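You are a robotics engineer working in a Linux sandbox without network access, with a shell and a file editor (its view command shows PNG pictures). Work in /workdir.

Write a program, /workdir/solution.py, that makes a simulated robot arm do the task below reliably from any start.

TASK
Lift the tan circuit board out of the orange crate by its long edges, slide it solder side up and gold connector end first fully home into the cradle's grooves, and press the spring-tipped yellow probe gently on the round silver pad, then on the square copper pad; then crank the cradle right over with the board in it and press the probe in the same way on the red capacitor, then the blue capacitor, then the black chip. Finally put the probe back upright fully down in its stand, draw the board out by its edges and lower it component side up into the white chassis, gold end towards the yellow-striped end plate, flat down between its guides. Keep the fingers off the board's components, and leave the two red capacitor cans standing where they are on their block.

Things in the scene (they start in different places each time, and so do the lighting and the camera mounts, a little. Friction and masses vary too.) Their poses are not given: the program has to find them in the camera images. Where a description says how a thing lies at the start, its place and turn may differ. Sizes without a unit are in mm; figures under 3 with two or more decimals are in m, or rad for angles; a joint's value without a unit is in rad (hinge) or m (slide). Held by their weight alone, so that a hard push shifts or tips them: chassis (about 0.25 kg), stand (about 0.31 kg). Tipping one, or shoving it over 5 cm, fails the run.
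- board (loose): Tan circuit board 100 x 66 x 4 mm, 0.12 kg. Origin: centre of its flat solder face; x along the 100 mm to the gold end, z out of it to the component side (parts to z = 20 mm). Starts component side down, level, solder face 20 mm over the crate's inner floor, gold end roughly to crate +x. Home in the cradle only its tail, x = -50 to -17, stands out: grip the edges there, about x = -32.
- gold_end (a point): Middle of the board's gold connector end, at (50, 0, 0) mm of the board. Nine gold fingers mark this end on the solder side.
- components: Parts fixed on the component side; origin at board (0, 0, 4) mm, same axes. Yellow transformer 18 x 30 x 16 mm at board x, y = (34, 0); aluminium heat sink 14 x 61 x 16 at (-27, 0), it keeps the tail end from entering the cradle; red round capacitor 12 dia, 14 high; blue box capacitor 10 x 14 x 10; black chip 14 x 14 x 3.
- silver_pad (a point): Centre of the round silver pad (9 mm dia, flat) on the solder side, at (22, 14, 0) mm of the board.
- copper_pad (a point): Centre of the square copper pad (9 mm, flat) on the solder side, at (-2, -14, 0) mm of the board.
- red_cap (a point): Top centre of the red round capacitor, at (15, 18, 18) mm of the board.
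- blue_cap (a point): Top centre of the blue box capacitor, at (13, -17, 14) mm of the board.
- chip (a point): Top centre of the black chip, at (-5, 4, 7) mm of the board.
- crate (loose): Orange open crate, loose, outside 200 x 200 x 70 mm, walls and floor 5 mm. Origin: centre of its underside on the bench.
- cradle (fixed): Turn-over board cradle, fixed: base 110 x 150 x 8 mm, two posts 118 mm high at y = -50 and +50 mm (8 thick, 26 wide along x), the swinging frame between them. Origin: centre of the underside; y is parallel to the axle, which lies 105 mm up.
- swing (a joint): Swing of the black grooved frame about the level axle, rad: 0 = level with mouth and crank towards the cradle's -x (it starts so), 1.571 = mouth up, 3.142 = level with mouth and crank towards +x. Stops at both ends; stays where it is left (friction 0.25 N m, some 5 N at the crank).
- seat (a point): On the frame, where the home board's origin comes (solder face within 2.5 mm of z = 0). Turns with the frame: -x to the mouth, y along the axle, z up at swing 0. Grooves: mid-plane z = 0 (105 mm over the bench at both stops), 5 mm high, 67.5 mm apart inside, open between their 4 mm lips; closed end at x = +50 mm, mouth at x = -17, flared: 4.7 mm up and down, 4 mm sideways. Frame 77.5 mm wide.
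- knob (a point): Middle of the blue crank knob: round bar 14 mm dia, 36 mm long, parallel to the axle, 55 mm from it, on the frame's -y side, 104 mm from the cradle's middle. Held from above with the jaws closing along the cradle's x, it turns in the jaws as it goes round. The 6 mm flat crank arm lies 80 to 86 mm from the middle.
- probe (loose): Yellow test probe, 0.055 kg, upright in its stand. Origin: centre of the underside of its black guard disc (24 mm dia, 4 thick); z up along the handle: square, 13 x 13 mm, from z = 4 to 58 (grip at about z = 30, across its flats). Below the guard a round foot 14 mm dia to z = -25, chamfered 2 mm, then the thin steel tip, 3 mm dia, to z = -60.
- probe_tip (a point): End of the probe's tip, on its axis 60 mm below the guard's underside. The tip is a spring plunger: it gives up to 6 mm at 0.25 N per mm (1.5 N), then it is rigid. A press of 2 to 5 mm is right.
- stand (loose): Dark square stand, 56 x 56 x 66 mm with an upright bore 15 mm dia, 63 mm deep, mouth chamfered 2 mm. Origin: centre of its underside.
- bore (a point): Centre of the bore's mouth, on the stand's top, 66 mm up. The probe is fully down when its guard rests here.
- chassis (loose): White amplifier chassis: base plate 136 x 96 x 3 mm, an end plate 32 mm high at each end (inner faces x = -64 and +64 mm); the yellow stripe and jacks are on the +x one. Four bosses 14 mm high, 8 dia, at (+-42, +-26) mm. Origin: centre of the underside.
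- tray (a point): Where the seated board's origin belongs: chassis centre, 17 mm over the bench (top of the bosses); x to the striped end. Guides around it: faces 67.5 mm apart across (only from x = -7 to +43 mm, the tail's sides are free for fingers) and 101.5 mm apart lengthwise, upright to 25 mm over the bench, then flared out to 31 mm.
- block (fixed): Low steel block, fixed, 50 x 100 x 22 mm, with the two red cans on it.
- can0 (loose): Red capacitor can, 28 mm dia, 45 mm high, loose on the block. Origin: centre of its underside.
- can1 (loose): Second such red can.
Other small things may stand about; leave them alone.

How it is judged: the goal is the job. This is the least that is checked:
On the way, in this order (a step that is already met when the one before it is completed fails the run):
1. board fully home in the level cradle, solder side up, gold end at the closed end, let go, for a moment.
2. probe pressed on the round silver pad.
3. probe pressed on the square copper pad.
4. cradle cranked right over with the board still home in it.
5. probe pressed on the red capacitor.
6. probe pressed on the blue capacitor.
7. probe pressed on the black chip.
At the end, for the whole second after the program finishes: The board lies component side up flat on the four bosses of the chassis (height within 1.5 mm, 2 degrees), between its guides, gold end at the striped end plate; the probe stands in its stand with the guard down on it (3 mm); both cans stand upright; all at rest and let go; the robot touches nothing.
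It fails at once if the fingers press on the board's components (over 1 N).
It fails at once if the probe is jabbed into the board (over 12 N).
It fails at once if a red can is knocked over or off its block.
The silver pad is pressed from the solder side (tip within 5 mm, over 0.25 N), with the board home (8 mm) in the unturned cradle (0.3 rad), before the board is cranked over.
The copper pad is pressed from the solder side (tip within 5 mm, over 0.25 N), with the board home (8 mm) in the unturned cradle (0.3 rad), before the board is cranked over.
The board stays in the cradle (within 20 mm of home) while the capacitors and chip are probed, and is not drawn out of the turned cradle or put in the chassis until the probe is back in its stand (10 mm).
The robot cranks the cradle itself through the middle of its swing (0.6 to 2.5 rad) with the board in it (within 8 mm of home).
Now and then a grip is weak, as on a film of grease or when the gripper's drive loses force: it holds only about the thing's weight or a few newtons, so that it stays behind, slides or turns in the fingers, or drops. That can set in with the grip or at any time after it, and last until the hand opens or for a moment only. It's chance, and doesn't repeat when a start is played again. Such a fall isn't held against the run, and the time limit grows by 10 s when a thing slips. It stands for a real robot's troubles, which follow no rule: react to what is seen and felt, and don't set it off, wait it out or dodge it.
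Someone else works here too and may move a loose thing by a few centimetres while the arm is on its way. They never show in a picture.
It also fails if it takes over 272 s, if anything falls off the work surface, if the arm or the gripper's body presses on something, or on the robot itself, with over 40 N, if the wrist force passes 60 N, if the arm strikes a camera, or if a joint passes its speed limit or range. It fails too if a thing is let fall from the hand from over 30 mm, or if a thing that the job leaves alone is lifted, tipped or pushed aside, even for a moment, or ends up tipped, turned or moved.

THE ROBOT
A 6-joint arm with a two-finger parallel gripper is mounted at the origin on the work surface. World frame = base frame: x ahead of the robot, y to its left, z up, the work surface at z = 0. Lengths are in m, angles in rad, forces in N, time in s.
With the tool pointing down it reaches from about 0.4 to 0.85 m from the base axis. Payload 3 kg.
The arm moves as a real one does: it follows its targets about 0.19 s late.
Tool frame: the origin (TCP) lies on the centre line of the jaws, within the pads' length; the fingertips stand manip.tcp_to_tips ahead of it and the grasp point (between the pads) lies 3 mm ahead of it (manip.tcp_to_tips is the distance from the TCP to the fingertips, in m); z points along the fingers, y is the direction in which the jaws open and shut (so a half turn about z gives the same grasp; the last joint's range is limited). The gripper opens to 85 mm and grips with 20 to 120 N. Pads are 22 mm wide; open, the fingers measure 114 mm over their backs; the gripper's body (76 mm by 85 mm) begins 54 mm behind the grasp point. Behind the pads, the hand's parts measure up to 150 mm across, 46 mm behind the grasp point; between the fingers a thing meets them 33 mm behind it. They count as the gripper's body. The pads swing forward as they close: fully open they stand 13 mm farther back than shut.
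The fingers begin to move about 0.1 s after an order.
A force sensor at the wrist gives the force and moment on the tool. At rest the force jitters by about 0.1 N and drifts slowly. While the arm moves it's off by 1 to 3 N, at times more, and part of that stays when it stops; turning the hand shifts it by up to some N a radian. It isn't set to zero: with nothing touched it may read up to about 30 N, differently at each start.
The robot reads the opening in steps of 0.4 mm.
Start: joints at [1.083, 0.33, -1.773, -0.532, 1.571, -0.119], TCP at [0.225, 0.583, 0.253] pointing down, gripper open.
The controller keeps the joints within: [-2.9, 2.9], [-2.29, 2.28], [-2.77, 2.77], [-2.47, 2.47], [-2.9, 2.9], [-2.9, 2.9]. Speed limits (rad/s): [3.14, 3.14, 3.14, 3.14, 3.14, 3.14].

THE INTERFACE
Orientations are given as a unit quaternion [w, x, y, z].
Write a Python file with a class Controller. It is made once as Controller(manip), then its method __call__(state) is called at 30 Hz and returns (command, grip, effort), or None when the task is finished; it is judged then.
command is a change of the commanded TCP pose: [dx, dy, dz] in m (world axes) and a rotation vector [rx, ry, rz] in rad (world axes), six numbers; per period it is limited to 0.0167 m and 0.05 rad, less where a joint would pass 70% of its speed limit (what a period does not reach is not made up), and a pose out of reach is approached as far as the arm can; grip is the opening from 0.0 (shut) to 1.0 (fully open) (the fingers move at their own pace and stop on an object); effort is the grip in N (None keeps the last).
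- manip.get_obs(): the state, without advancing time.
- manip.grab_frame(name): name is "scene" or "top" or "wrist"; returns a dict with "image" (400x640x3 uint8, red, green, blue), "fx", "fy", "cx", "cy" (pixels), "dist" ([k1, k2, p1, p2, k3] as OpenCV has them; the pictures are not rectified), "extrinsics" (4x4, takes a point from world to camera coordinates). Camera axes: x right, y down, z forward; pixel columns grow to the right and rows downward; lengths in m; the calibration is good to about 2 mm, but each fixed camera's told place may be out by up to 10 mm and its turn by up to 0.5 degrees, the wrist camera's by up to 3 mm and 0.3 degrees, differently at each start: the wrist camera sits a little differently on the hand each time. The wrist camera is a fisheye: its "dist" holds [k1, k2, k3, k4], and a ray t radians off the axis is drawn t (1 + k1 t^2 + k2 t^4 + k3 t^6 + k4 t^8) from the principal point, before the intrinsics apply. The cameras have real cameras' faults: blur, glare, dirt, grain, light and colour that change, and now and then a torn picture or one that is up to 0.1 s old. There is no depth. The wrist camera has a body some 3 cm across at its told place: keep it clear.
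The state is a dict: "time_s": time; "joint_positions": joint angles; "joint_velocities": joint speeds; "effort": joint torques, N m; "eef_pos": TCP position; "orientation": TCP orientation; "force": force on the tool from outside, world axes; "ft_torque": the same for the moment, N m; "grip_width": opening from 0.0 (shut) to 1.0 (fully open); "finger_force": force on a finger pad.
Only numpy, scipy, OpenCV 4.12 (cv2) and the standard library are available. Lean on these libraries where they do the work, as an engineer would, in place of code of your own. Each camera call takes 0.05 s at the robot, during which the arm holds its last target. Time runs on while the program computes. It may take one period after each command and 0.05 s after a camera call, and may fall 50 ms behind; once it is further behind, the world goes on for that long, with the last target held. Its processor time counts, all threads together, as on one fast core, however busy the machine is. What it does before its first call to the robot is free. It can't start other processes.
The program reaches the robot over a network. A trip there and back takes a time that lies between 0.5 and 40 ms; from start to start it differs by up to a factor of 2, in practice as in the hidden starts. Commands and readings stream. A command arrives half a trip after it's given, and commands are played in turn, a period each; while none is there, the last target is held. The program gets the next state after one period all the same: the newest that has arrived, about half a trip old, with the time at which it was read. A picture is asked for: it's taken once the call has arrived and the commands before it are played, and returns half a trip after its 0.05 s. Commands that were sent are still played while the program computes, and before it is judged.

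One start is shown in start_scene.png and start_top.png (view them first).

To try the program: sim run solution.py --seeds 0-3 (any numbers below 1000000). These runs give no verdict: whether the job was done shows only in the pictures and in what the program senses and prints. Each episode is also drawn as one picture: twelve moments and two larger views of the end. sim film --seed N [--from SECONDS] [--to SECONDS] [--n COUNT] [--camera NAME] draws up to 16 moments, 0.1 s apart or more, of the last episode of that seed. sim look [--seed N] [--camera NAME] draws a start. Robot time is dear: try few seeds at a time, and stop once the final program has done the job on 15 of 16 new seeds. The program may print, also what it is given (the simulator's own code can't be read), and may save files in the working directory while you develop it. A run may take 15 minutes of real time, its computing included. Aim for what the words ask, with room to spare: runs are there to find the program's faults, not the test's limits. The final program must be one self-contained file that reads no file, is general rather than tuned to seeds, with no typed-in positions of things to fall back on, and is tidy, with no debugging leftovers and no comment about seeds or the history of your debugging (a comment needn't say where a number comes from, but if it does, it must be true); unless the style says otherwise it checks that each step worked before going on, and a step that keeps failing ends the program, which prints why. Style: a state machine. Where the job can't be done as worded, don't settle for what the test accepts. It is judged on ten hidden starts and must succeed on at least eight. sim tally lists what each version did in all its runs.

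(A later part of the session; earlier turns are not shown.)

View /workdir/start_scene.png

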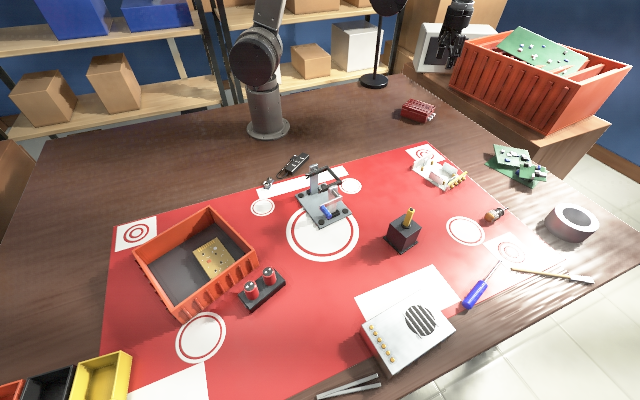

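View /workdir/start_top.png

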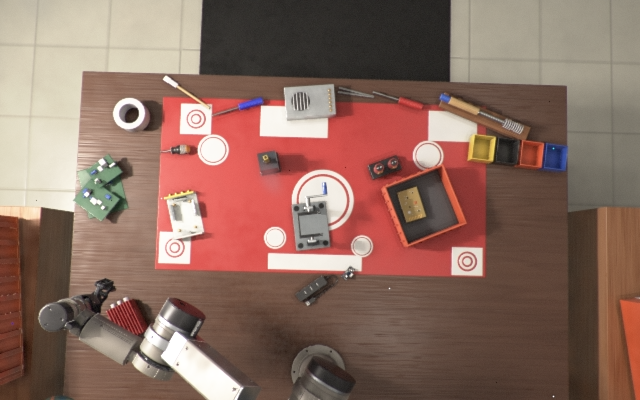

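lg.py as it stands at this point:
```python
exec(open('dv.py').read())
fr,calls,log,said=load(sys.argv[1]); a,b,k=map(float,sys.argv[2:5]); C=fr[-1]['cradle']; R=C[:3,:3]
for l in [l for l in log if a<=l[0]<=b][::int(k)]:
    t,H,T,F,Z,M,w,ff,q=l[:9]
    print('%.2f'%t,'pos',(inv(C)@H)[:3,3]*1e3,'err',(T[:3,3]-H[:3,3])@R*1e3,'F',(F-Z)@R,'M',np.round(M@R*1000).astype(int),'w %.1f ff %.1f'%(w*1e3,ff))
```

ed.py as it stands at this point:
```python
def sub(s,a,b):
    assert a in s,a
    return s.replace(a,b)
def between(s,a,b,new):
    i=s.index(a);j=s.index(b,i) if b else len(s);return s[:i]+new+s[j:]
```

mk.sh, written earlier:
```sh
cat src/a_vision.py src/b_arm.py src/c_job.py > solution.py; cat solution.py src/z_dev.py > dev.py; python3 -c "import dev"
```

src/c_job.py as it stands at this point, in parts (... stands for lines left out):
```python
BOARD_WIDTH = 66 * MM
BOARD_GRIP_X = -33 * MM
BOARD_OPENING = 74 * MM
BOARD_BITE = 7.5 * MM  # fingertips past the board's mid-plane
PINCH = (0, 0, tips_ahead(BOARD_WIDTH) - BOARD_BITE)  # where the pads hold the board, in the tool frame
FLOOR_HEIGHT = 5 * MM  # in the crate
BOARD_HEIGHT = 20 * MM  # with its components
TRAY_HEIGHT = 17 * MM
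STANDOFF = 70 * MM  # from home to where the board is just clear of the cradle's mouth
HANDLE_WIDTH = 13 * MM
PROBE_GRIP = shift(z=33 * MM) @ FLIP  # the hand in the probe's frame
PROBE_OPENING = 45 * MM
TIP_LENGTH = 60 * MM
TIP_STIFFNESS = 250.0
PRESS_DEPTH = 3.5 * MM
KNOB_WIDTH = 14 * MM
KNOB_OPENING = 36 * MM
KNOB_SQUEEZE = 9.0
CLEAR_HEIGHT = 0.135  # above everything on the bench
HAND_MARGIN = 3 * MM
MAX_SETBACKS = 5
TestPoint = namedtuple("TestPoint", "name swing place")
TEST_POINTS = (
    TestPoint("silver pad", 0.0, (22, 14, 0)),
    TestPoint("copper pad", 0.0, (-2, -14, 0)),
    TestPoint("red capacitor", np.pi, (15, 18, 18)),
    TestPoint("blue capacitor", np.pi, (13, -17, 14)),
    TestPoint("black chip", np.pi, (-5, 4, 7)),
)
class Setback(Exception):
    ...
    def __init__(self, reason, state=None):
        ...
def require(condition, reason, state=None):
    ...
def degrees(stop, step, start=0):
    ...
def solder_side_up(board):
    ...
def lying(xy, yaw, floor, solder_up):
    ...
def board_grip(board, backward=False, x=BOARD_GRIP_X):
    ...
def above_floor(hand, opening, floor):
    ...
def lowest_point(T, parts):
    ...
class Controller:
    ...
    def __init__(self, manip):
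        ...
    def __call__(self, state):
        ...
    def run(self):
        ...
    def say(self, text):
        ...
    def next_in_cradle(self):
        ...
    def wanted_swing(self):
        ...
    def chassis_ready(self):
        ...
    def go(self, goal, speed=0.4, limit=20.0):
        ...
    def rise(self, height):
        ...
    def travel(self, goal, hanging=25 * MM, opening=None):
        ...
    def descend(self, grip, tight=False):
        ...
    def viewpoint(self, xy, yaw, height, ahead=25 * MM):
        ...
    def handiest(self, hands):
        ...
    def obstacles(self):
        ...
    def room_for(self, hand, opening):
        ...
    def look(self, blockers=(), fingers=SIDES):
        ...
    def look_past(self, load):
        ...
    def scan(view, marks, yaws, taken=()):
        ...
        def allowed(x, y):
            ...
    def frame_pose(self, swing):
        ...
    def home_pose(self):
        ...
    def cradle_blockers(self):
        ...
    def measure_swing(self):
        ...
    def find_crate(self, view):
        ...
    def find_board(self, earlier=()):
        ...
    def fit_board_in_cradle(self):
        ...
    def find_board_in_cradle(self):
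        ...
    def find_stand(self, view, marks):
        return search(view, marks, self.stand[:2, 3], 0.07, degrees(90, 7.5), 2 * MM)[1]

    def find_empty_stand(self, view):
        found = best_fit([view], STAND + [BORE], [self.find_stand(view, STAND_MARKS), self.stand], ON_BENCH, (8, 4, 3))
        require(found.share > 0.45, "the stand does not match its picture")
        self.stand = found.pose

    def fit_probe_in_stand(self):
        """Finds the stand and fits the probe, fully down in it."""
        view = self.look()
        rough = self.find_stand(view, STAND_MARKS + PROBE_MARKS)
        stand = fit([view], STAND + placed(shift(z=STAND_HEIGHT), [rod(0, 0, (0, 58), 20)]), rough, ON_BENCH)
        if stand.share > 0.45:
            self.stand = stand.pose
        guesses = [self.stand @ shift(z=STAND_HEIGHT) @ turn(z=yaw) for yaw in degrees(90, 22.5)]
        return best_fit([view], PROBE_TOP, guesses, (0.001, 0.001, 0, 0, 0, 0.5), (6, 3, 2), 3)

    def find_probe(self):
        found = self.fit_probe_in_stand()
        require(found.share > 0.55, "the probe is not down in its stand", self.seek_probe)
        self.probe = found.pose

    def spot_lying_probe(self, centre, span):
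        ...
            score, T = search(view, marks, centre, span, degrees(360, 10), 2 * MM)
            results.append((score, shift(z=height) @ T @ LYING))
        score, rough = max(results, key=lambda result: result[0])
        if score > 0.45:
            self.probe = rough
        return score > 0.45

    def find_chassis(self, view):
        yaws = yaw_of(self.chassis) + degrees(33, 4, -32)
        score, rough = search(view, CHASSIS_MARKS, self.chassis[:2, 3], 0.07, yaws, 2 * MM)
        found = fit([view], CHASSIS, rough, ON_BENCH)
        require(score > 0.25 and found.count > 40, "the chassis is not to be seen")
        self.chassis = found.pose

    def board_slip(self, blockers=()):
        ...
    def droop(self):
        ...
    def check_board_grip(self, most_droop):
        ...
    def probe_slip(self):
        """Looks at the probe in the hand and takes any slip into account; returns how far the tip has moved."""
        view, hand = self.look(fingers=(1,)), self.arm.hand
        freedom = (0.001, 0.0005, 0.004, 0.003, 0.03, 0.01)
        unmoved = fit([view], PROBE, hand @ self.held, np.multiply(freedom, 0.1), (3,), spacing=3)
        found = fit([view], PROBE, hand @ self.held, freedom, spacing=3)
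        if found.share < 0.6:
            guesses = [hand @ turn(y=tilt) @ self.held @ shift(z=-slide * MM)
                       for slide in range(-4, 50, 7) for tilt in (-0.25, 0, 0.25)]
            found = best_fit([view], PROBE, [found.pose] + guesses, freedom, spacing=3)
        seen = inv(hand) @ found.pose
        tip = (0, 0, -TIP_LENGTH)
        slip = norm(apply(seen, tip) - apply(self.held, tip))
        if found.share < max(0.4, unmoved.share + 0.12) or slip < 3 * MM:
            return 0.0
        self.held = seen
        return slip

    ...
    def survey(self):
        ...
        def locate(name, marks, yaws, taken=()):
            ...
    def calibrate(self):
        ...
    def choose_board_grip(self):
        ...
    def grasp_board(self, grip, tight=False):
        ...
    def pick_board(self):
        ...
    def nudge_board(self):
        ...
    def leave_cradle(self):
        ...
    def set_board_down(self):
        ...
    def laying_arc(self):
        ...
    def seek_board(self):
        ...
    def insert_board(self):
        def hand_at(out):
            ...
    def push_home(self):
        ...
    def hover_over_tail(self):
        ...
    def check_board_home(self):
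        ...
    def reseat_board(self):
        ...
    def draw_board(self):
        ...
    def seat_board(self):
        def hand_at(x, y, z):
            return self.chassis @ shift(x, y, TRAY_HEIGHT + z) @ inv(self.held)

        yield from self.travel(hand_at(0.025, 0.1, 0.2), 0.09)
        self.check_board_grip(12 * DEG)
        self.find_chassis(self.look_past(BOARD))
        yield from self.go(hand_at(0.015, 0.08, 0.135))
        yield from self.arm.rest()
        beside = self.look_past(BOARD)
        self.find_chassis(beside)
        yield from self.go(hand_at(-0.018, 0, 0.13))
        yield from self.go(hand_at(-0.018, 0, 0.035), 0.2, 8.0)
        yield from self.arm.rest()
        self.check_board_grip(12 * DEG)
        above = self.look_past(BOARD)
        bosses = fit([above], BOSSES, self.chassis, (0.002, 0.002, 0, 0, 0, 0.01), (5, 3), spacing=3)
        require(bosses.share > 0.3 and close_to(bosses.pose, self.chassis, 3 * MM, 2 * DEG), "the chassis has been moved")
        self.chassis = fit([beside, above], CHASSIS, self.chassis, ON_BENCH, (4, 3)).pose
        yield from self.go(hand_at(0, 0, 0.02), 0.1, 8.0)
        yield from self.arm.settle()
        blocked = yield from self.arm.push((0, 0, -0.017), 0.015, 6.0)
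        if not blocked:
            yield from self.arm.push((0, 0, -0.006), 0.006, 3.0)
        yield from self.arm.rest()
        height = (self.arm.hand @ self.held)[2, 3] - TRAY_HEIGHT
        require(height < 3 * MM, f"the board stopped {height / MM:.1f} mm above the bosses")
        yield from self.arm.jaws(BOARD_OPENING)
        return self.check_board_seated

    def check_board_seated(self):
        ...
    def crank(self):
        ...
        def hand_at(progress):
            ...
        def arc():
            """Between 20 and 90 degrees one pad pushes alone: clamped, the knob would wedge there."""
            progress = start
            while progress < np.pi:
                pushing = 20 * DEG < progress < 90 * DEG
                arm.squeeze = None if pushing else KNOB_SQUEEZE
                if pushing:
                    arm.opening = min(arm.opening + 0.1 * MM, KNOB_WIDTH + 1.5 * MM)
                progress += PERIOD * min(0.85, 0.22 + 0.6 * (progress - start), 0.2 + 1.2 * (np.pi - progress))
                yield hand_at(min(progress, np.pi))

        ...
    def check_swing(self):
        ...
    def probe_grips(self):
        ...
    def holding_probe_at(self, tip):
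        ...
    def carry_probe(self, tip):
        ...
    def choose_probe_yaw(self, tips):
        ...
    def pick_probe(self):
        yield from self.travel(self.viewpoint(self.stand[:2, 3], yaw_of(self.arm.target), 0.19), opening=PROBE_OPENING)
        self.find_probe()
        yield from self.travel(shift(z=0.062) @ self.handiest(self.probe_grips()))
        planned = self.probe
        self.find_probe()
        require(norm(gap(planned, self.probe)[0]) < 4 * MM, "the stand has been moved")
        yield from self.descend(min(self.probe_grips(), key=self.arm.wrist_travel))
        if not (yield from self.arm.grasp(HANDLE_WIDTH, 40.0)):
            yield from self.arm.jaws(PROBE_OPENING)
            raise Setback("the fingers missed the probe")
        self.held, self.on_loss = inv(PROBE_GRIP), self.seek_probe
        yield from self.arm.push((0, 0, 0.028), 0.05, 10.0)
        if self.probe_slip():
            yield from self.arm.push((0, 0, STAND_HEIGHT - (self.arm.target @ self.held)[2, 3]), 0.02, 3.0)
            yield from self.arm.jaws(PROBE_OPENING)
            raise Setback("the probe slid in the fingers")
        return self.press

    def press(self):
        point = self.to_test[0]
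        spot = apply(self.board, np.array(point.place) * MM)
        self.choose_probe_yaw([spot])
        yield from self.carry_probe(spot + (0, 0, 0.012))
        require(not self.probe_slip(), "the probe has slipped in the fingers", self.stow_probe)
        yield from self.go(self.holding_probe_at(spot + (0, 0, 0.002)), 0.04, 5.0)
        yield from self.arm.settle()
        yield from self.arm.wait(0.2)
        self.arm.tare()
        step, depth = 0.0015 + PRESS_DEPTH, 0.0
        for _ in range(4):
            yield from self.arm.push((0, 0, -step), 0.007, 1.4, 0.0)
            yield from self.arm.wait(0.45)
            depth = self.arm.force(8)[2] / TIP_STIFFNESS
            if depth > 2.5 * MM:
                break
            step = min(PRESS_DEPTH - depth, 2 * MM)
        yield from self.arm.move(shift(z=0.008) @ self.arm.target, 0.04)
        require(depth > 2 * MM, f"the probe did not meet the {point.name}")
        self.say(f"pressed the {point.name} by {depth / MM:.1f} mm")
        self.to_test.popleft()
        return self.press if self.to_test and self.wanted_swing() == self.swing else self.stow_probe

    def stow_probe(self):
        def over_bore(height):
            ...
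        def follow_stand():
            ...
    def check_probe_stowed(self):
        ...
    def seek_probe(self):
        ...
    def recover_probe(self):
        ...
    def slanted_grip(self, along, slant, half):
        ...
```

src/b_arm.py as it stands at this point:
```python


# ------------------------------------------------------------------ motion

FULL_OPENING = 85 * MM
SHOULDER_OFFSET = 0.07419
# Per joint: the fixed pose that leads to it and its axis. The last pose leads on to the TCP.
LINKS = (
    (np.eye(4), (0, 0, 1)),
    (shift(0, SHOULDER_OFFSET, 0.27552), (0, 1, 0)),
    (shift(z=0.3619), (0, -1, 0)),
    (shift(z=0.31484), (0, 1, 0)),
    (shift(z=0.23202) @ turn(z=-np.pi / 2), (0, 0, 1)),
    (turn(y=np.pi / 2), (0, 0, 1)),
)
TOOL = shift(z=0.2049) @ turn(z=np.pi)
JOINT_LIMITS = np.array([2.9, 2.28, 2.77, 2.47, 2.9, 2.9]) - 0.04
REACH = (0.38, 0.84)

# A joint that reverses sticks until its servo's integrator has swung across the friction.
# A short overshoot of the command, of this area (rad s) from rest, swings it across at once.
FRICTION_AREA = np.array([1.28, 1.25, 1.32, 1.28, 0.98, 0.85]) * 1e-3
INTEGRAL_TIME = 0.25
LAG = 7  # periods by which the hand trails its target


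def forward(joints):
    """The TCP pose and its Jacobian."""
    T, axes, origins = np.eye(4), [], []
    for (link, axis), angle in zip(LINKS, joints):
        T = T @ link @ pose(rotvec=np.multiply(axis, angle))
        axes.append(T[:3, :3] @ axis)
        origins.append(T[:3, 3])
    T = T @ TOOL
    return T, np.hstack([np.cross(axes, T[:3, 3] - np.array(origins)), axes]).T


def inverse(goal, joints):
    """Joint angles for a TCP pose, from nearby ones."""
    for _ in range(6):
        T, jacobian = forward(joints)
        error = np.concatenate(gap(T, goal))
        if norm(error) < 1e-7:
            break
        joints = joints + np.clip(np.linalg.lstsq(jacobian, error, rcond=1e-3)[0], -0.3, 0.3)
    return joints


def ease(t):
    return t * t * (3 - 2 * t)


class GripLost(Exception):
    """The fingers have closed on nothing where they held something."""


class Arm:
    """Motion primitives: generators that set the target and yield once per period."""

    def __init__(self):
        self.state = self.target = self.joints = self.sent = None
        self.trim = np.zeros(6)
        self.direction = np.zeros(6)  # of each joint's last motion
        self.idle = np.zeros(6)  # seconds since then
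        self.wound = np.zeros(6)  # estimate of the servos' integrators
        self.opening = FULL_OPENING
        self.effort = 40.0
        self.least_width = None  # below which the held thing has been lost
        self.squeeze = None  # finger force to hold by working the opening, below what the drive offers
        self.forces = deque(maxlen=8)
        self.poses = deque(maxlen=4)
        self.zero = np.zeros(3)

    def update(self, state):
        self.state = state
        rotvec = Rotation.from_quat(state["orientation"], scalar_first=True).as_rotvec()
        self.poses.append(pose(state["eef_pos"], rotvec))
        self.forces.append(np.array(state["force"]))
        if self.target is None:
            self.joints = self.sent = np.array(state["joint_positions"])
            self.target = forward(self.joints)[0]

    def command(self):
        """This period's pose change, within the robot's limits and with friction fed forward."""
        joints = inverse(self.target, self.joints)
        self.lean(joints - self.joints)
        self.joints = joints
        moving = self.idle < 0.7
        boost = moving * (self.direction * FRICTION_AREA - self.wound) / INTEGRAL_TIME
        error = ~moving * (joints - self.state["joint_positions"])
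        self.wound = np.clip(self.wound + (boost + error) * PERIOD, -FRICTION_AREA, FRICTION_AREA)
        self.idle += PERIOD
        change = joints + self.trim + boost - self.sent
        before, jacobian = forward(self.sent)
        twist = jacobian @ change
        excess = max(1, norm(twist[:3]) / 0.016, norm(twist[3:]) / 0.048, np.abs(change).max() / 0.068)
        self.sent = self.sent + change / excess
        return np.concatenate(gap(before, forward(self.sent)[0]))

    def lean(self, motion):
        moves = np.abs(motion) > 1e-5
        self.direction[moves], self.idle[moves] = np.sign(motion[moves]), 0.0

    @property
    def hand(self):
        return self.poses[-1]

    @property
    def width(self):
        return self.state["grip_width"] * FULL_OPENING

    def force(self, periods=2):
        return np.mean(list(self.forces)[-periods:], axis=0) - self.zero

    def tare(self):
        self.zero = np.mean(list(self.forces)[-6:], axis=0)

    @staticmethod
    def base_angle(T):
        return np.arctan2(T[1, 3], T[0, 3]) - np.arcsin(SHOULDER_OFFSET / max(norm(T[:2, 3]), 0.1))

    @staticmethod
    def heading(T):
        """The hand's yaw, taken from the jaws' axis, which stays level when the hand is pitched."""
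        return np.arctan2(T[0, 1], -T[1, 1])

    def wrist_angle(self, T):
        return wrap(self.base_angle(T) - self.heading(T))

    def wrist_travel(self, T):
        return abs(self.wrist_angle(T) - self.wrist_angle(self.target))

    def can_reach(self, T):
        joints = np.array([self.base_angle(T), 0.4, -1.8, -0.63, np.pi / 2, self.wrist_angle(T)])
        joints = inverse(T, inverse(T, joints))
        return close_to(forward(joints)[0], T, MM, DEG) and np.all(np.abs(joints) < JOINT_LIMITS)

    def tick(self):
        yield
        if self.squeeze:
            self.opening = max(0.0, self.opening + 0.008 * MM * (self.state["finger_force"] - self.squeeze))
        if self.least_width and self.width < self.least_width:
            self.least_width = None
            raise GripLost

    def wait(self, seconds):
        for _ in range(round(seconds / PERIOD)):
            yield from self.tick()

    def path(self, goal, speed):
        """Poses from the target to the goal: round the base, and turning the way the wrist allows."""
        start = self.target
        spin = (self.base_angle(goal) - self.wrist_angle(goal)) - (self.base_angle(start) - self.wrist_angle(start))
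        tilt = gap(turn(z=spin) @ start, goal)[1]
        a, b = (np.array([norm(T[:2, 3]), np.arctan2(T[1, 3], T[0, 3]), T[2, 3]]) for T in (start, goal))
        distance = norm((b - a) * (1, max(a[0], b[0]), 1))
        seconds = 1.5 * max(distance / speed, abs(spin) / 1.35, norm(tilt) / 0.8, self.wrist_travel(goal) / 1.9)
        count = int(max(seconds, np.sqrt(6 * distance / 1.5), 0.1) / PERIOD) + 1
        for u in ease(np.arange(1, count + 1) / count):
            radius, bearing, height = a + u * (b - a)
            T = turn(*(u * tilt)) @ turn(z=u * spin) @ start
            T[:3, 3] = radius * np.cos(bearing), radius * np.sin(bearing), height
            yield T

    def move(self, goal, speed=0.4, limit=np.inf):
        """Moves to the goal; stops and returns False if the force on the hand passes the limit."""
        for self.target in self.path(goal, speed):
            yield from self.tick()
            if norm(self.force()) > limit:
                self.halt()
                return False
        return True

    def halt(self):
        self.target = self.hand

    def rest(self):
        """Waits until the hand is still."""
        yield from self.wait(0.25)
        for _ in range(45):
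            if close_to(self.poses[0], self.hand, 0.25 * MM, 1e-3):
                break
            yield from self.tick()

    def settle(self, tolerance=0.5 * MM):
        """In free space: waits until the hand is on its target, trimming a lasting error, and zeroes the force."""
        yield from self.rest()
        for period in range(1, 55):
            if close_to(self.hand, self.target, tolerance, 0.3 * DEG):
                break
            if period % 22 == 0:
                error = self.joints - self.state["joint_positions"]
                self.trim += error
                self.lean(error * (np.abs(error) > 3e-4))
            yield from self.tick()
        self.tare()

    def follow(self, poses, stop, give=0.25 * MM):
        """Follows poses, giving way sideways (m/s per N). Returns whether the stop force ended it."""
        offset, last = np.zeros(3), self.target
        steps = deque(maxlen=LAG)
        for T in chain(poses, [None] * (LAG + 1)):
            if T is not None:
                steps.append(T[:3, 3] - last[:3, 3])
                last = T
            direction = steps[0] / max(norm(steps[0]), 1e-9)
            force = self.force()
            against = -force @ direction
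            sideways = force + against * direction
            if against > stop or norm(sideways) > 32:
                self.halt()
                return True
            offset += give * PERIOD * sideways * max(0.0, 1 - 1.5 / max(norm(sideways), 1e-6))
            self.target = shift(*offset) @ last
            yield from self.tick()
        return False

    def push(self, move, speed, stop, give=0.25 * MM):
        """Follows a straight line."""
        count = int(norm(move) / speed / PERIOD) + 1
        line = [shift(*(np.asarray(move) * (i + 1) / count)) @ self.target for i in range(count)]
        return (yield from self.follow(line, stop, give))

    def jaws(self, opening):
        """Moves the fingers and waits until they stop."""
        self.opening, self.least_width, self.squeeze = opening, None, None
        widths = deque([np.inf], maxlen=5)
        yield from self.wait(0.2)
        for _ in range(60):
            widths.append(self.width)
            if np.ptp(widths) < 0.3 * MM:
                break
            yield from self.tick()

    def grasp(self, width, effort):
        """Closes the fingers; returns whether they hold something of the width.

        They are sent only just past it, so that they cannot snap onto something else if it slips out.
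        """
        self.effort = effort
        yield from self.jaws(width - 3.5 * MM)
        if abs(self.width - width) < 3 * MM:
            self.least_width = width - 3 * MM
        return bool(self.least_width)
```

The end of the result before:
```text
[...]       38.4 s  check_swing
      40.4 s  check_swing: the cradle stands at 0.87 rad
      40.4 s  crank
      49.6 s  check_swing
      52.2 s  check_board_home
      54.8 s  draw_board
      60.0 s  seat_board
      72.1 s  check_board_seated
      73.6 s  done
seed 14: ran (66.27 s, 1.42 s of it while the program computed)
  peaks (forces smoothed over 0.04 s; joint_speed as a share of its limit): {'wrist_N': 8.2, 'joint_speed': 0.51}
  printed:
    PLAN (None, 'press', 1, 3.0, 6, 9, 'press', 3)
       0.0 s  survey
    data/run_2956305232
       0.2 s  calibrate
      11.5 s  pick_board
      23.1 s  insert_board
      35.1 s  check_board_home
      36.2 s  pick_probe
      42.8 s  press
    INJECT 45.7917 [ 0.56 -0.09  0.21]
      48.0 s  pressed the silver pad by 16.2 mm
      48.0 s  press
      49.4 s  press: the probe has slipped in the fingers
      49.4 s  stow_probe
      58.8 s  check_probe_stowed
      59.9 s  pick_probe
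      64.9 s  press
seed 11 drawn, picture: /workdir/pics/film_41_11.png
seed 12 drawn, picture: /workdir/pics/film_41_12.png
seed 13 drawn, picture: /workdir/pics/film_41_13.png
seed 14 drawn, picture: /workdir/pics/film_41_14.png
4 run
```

```bash
cd /workdir && python lg.py 2956403504 36.8 39.2 2; echo; python - <<'E'
exec(open('dv.py').read())
for id in ('2956403504','2956250310','2956003095'):
    fr,calls,log,said=load(id)
    F=np.array([norm(l[3]-l[4]) for l in log]); t=np.array([l[0] for l in log])
    pk=[(round(t[i],1),round(F[i])) for i in range(len(F)) if F[i]>18 and F[i]==F[max(0,i-20):i+20].max()]
    print(id,pk)
E
```

View /workdir/pics/film_41_12.png

```text
36.81 pos [ -53.36 -103.13  111.67] err [ 1.54 -2.21  8.11] F [-1.49 -9.56 -6.75] M [-1292   394 -1001] w 13.5 ff 8.9
36.88 pos [ -53.17 -103.16  112.89] err [ 1.8  -2.31  8.54] F [-1.63 -8.31 -7.44] M [-1091   371 -1019] w 13.5 ff 8.9
36.94 pos [ -52.92 -103.19  114.18] err [ 2.06 -2.38  8.94] F [-1.11 -6.83 -6.9 ] M [ -891   350 -1025] w 13.5 ff 8.8
37.01 pos [ -52.65 -103.19  115.57] err [ 2.37 -2.45  9.3 ] F [-1.64 -5.71 -6.98] M [ -800   325 -1026] w 13.5 ff 8.8
37.08 pos [ -52.3  -103.23  117.07] err [ 2.67 -2.48  9.61] F [-2.47 -4.52 -6.27] M [ -573   393 -1035] w 13.5 ff 8.8
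37.14 pos [ -51.89 -103.24  118.62] err [ 2.97 -2.51  9.92] F [-2.41 -3.98 -6.34] M [ -358   425 -1052] w 13.5 ff 7.5
37.21 pos [ -51.36 -103.34  120.47] err [ 3.24 -2.43  9.97] F [-2.51  0.43 -4.61] M [  387   414 -1061] w 13.9 ff 2.2
37.27 pos [ -50.79 -103.74  123.01] err [ 3.54 -2.02  9.39] F [-3.95  2.07 -3.65] M [  645   648 -1078] w 13.9 ff 2.1
37.34 pos [ -50.04 -104.25  125.74] err [ 3.75 -1.49  8.67] F [-4.5   2.4  -3.84] M [  792   714 -1097] w 14.2 ff 2.2
37.41 pos [ -48.99 -104.77  128.48] err [ 3.77 -0.94  7.98] F [-0.62 -0.06 -0.78] M [  329   -17 -1069] w 16.8 ff 0.0
37.48 pos [ -47.69 -105.46  131.53] err [ 3.66 -0.26  7.01] F [-0.74  0.26 -0.39] M [  312   -28 -1067] w 26.3 ff 0.0
37.54 pos [ -46.51 -105.57  133.81] err [ 3.78 -0.14  6.85] F [ 0.66 -0.12 -0.3 ] M [  317   -37 -1075] w 31.8 ff 0.0
37.61 pos [ -45.38 -105.58  135.91] err [ 4.09 -0.14  6.89] F [0.48 0.58 0.33] M [  341   -29 -1079] w 31.8 ff 0.0
37.67 pos [ -44.22 -105.59  138.03] err [ 4.5  -0.13  6.95] F [ 0.11 -0.33 -0.08] M [  333   -32 -1075] w 31.8 ff 0.0
37.74 pos [ -42.96 -105.61  140.17] err [ 4.96 -0.1   6.98] F [ 0.28  0.24 -0.61] M [  312   -30 -1064] w 31.8 ff 0.0
37.81 pos [ -41.59 -105.61  142.31] err [ 5.46 -0.1   7.03] F [-0.31 -0.06  0.01] M [  317   -20 -1067] w 31.8 ff 0.0
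37.88 pos [ -40.35 -105.56  144.37] err [ 6.23 -0.16  7.15] F [-6.58 -2.74 -2.52] M [ -308  1181 -1032] w 31.8 ff 3.3
37.94 pos [ -39.32 -105.63  146.62] err [ 7.36 -0.11  7.1 ] F [-9.06 -1.12 -1.31] M [   40  1713 -1045] w 31.8 ff 4.6
38.01 pos [ -38.19 -105.68  148.96] err [ 8.53 -0.06  6.95] F [-10.62   0.09  -0.61] M [  329  2044 -1062] w 31.8 ff 5.4
38.08 pos [ -36.89 -105.71  151.3 ] err [ 9.7  -0.02  6.78] F [-14.18   1.65   1.39] M [  523  2544 -1081] w 31.8 ff 6.7
38.14 pos [ -35.46 -105.76  153.68] err [10.87  0.06  6.52] F [-15.68   2.67   2.64] M [  806  2996 -1095] w 31.8 ff 7.8
38.21 pos [ -33.86 -105.81  156.08] err [11.95  0.16  5.62] F [-18.03   4.71   4.84] M [ 1171  3450 -1108] w 31.8 ff 8.8
38.27 pos [ -32.13 -105.86  158.47] err [12.94  0.3   4.59] F [-20.16   6.66   7.71] M [ 1574  3917 -1150] w 31.8 ff 9.9
38.34 pos [ -30.3  -105.92  160.7 ] err [13.89  0.47  3.63] F [-22.46   8.69  11.  ] M [ 2042  4451 -1201] w 31.8 ff 11.2
38.41 pos [ -29.03 -106.07  162.97] err [15.45  0.79  2.54] F [-34.75  14.1   21.25] M [ 3124  6936 -1263] w 30.0 ff 17.3
38.48 pos [ -29.14 -106.22  165.56] err [-0.41  0.01 -1.11] F [-36.45  23.09  27.35] M [ 4801  7370 -1392] w 24.8 ff 18.4
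38.54 pos [ -28.12 -106.26  166.88] err [-1.43  0.06 -2.42] F [-34.42  25.28  29.71] M [ 5203  7162 -1432] w 24.5 ff 18.0
38.61 pos [ -26.87 -106.27  166.63] err [-2.68  0.06 -2.18] F [0.8  0.08 0.44] M [  310  -117 -1077] w 31.0 ff 0.0
38.67 pos [ -26.73 -106.29  166.64] err [-2.82  0.08 -2.19] F [0.05 0.03 0.2 ] M [  325   -50 -1088] w 35.8 ff 0.0
38.74 pos [ -26.88 -106.66  166.91] err [-2.67  0.45 -2.46] F [0.45 0.14 0.98] M [  347   -67 -1078] w 36.2 ff 0.0
38.81 pos [ -27.49 -106.99  166.65] err [-2.06  0.79 -2.2 ] F [-0.26 -0.55 -0.  ] M [  324   -43 -1064] w 36.2 ff 0.0
38.88 pos [ -27.57 -106.47  165.44] err [-1.97  0.27  1.6 ] F [-0.31  0.04 -0.12] M [  351   -34 -1071] w 36.2 ff 0.0
38.94 pos [ -28.01 -106.32  165.09] err [-1.54  0.11  8.44] F [-0.11 -0.41  0.92] M [  322   -33 -1063] w 36.2 ff 0.0
39.01 pos [ -28.72 -106.27  165.04] err [-0.82  0.07 16.91] F [ 0.14 -0.62 -0.2 ] M [  310   -36 -1073] w 36.2 ff 0.0
39.08 pos [ -29.13 -105.3   166.39] err [-0.42 -0.9  23.99] F [ 0.24 -0.03 -1.84] M [  356   -54 -1060] w 36.2 ff 0.0
39.14 pos [ -29.48 -105.47  172.37] err [-0.07 -0.74 24.49] F [ 0.04  0.51 -0.85] M [  336   -37 -1063] w 36.2 ff 0.0

2956403504 [(np.float64(0.1), 39), (np.float64(38.5), 53), (np.float64(45.3), 22), (np.float64(49.6), 20)]
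2956250310 [(np.float64(0.0), 23), (np.float64(41.5), 23), (np.float64(69.6), 25), (np.float64(74.8), 18), (np.float64(89.0), 19), (np.float64(96.9), 29), (np.float64(127.7), 25)]
2956003095 [(np.float64(0.1), 18), (np.float64(36.1), 18), (np.float64(41.6), 21), (np.float64(70.7), 22), (np.float64(80.4), 19), (np.float64(104.9), 20)]
```

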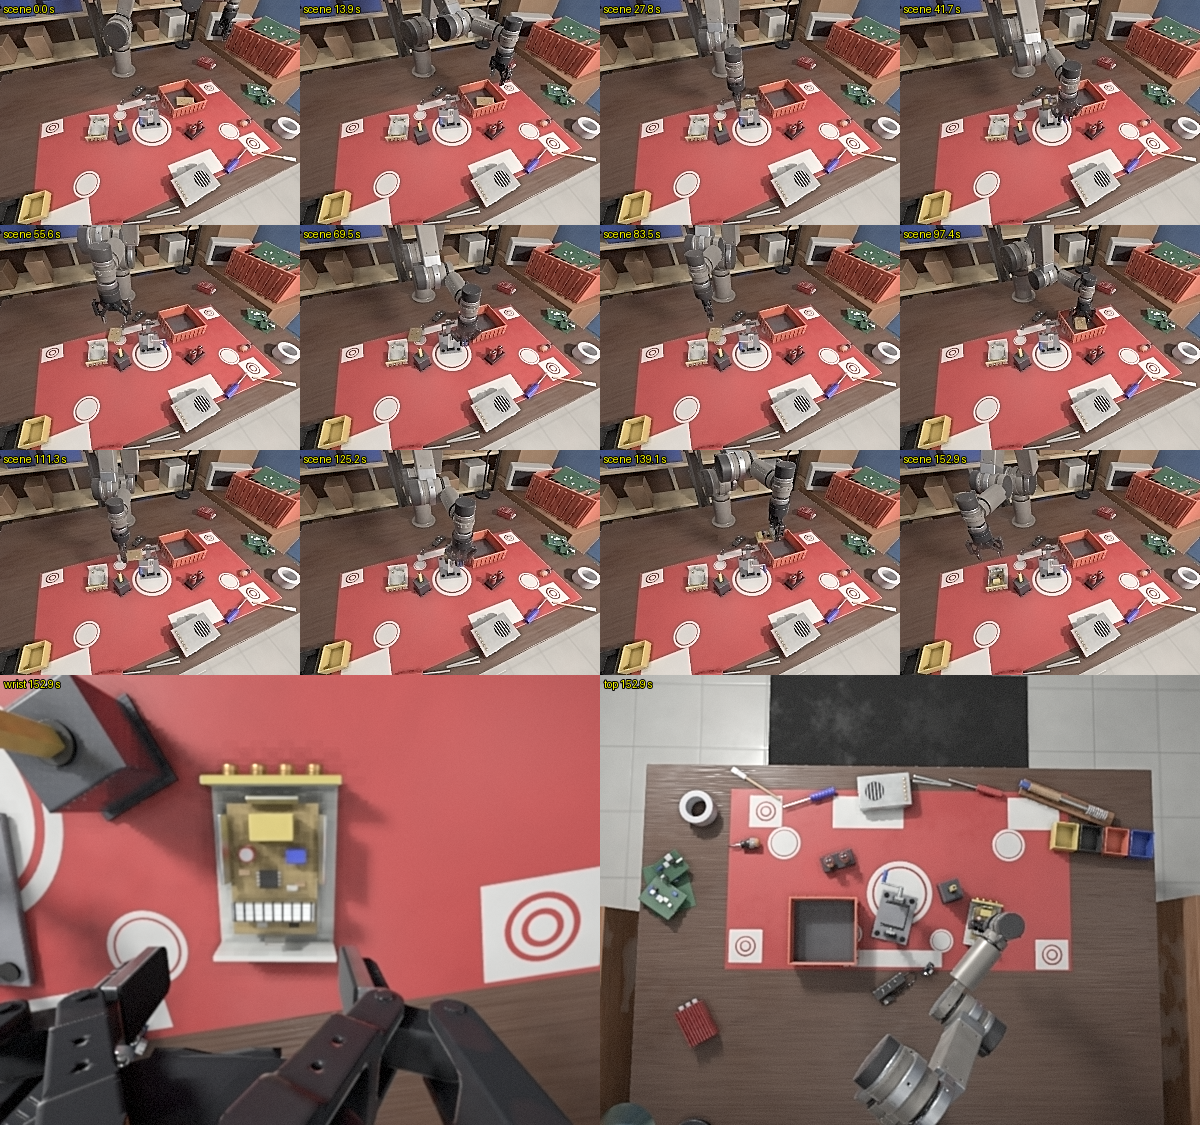

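```bash
cd /workdir && python - <<'E'
from ed import *
s=open('src/c_job.py').read()
s=sub(s,"""        if found.share < max(0.4, unmoved.share + 0.12) or slip < 3 * MM:
            return 0.0
""","""        gain = found.share - unmoved.share  # the smaller the slip, the better it has to explain the picture
        if found.share < 0.4 or gain < 0.12 or gain * slip < 0.55 * MM:
            return 0.0
""")
s=sub(s,"""        require(depth > 2 * MM, f"the probe did not meet the {point.name}")
""","""        require(depth > 2 * MM, f"the probe did not meet the {point.name}")
        require(depth < 7 * MM, f"the probe met the {point.name} too soon")
""")
s=sub(s,"""                progress += PERIOD * min(0.85, 0.22 + 0.6 * (progress - start), 0.2 + 1.2 * (np.pi - progress))
""","""                rate = min(0.85, 0.22 + 0.6 * (progress - start), 0.2 + 1.2 * (np.pi - progress))
                progress += PERIOD * rate * np.interp(norm(arm.force()), (14, 24), (1, 0.3))
""")
open('src/c_job.py','w').write(s)
s=open('src/b_arm.py').read()
s=sub(s,"if against > stop or norm(sideways) > 32:","if against > stop or norm(force) > MAX_FORCE:")
s=sub(s,"LAG = 7  # periods by which the hand trails its target\n","LAG = 7  # periods by which the hand trails its target\nMAX_FORCE = 33.0\n")
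open('src/b_arm.py','w').write(s)
E
sh mk.sh
cat > lay.py <<'E'
exec(open('dv.py').read())
import os
seen=[]
for p in sorted(glob.glob('data/run_*.pkl'),key=os.path.getmtime):
    try: fr,calls,log,said=load(p)
    except Exception: continue
    st=[c for c in calls if c[0]=='fit_probe_in_stand' or c[0]=='find_probe']
    if not st or fr[-1].get('cradle') is None: continue
    C=fr[-1]['cradle']; 
    if any(norm(C[:2,3]-s)<0.003 for s in seen): continue
    seen.append(C[:2,3]); S=(inv(C)@st[0][4][0])[:2,3]*1e3
    ch=[c for c in calls if c[0]=='find_chassis']
    print(p,'cradle',show(C),'stand',S,round(norm(S)),'chassis',(inv(C)@ch[0][4][0])[:2,3]*1e3 if ch else '')
E
python lay.py
```

```text
data/run_8995670514.pkl cradle (567.2 66.8 0.0 yaw 84.30) stand [ 123.54 -108.36] 164 chassis 
data/run_8995240037.pkl cradle (600.6 -21.4 0.0 yaw 102.62) stand [-290.08   46.78] 294 chassis 
data/run_1353478032.pkl cradle (593.2 0.9 0.0 yaw 87.84) stand [210.51 -46.04] 215 chassis [302.61  83.45]
data/run_1353509187.pkl cradle (457.2 103.7 0.0 yaw 87.70) stand [-344.15 -183.62] 390 chassis [-484.1  -109.12]
data/run_1853722438.pkl cradle (457.6 99.4 0.0 yaw 81.56) stand [-269.26 -267.48] 380 chassis [-348.72 -156.03]
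data/run_1854364498.pkl cradle (463.8 -2.9 0.0 yaw 87.65) stand [ 236.99 -112.06] 262 chassis [246.81  71.7 ]
data/run_1854406050.pkl cradle (557.2 -111.6 0.0 yaw 87.82) stand [-152.18  -35.04] 156 chassis [-277.9   -11.44]
data/run_2377562675.pkl cradle (547.5 61.0 0.0 yaw 73.00) stand [187.79  11.83] 188 chassis [340.25  66.02]
data/run_2376323017.pkl cradle (451.8 101.8 0.0 yaw 72.77) stand [ 110.11 -133.85] 173 chassis [-451.85 -199.34]
data/run_2376437672.pkl cradle (502.6 77.6 0.0 yaw 79.07) stand [-309.73 -218.61] 379 chassis [248.35 110.18]
data/run_2376511966.pkl cradle (549.2 15.2 0.0 yaw 92.69) stand [ 122.39 -120.61] 172 chassis [200.88  45.49]
data/run_2956305232.pkl cradle (542.6 -95.1 0.0 yaw 95.10) stand [-236.25  -67.15] 246 chassis
```

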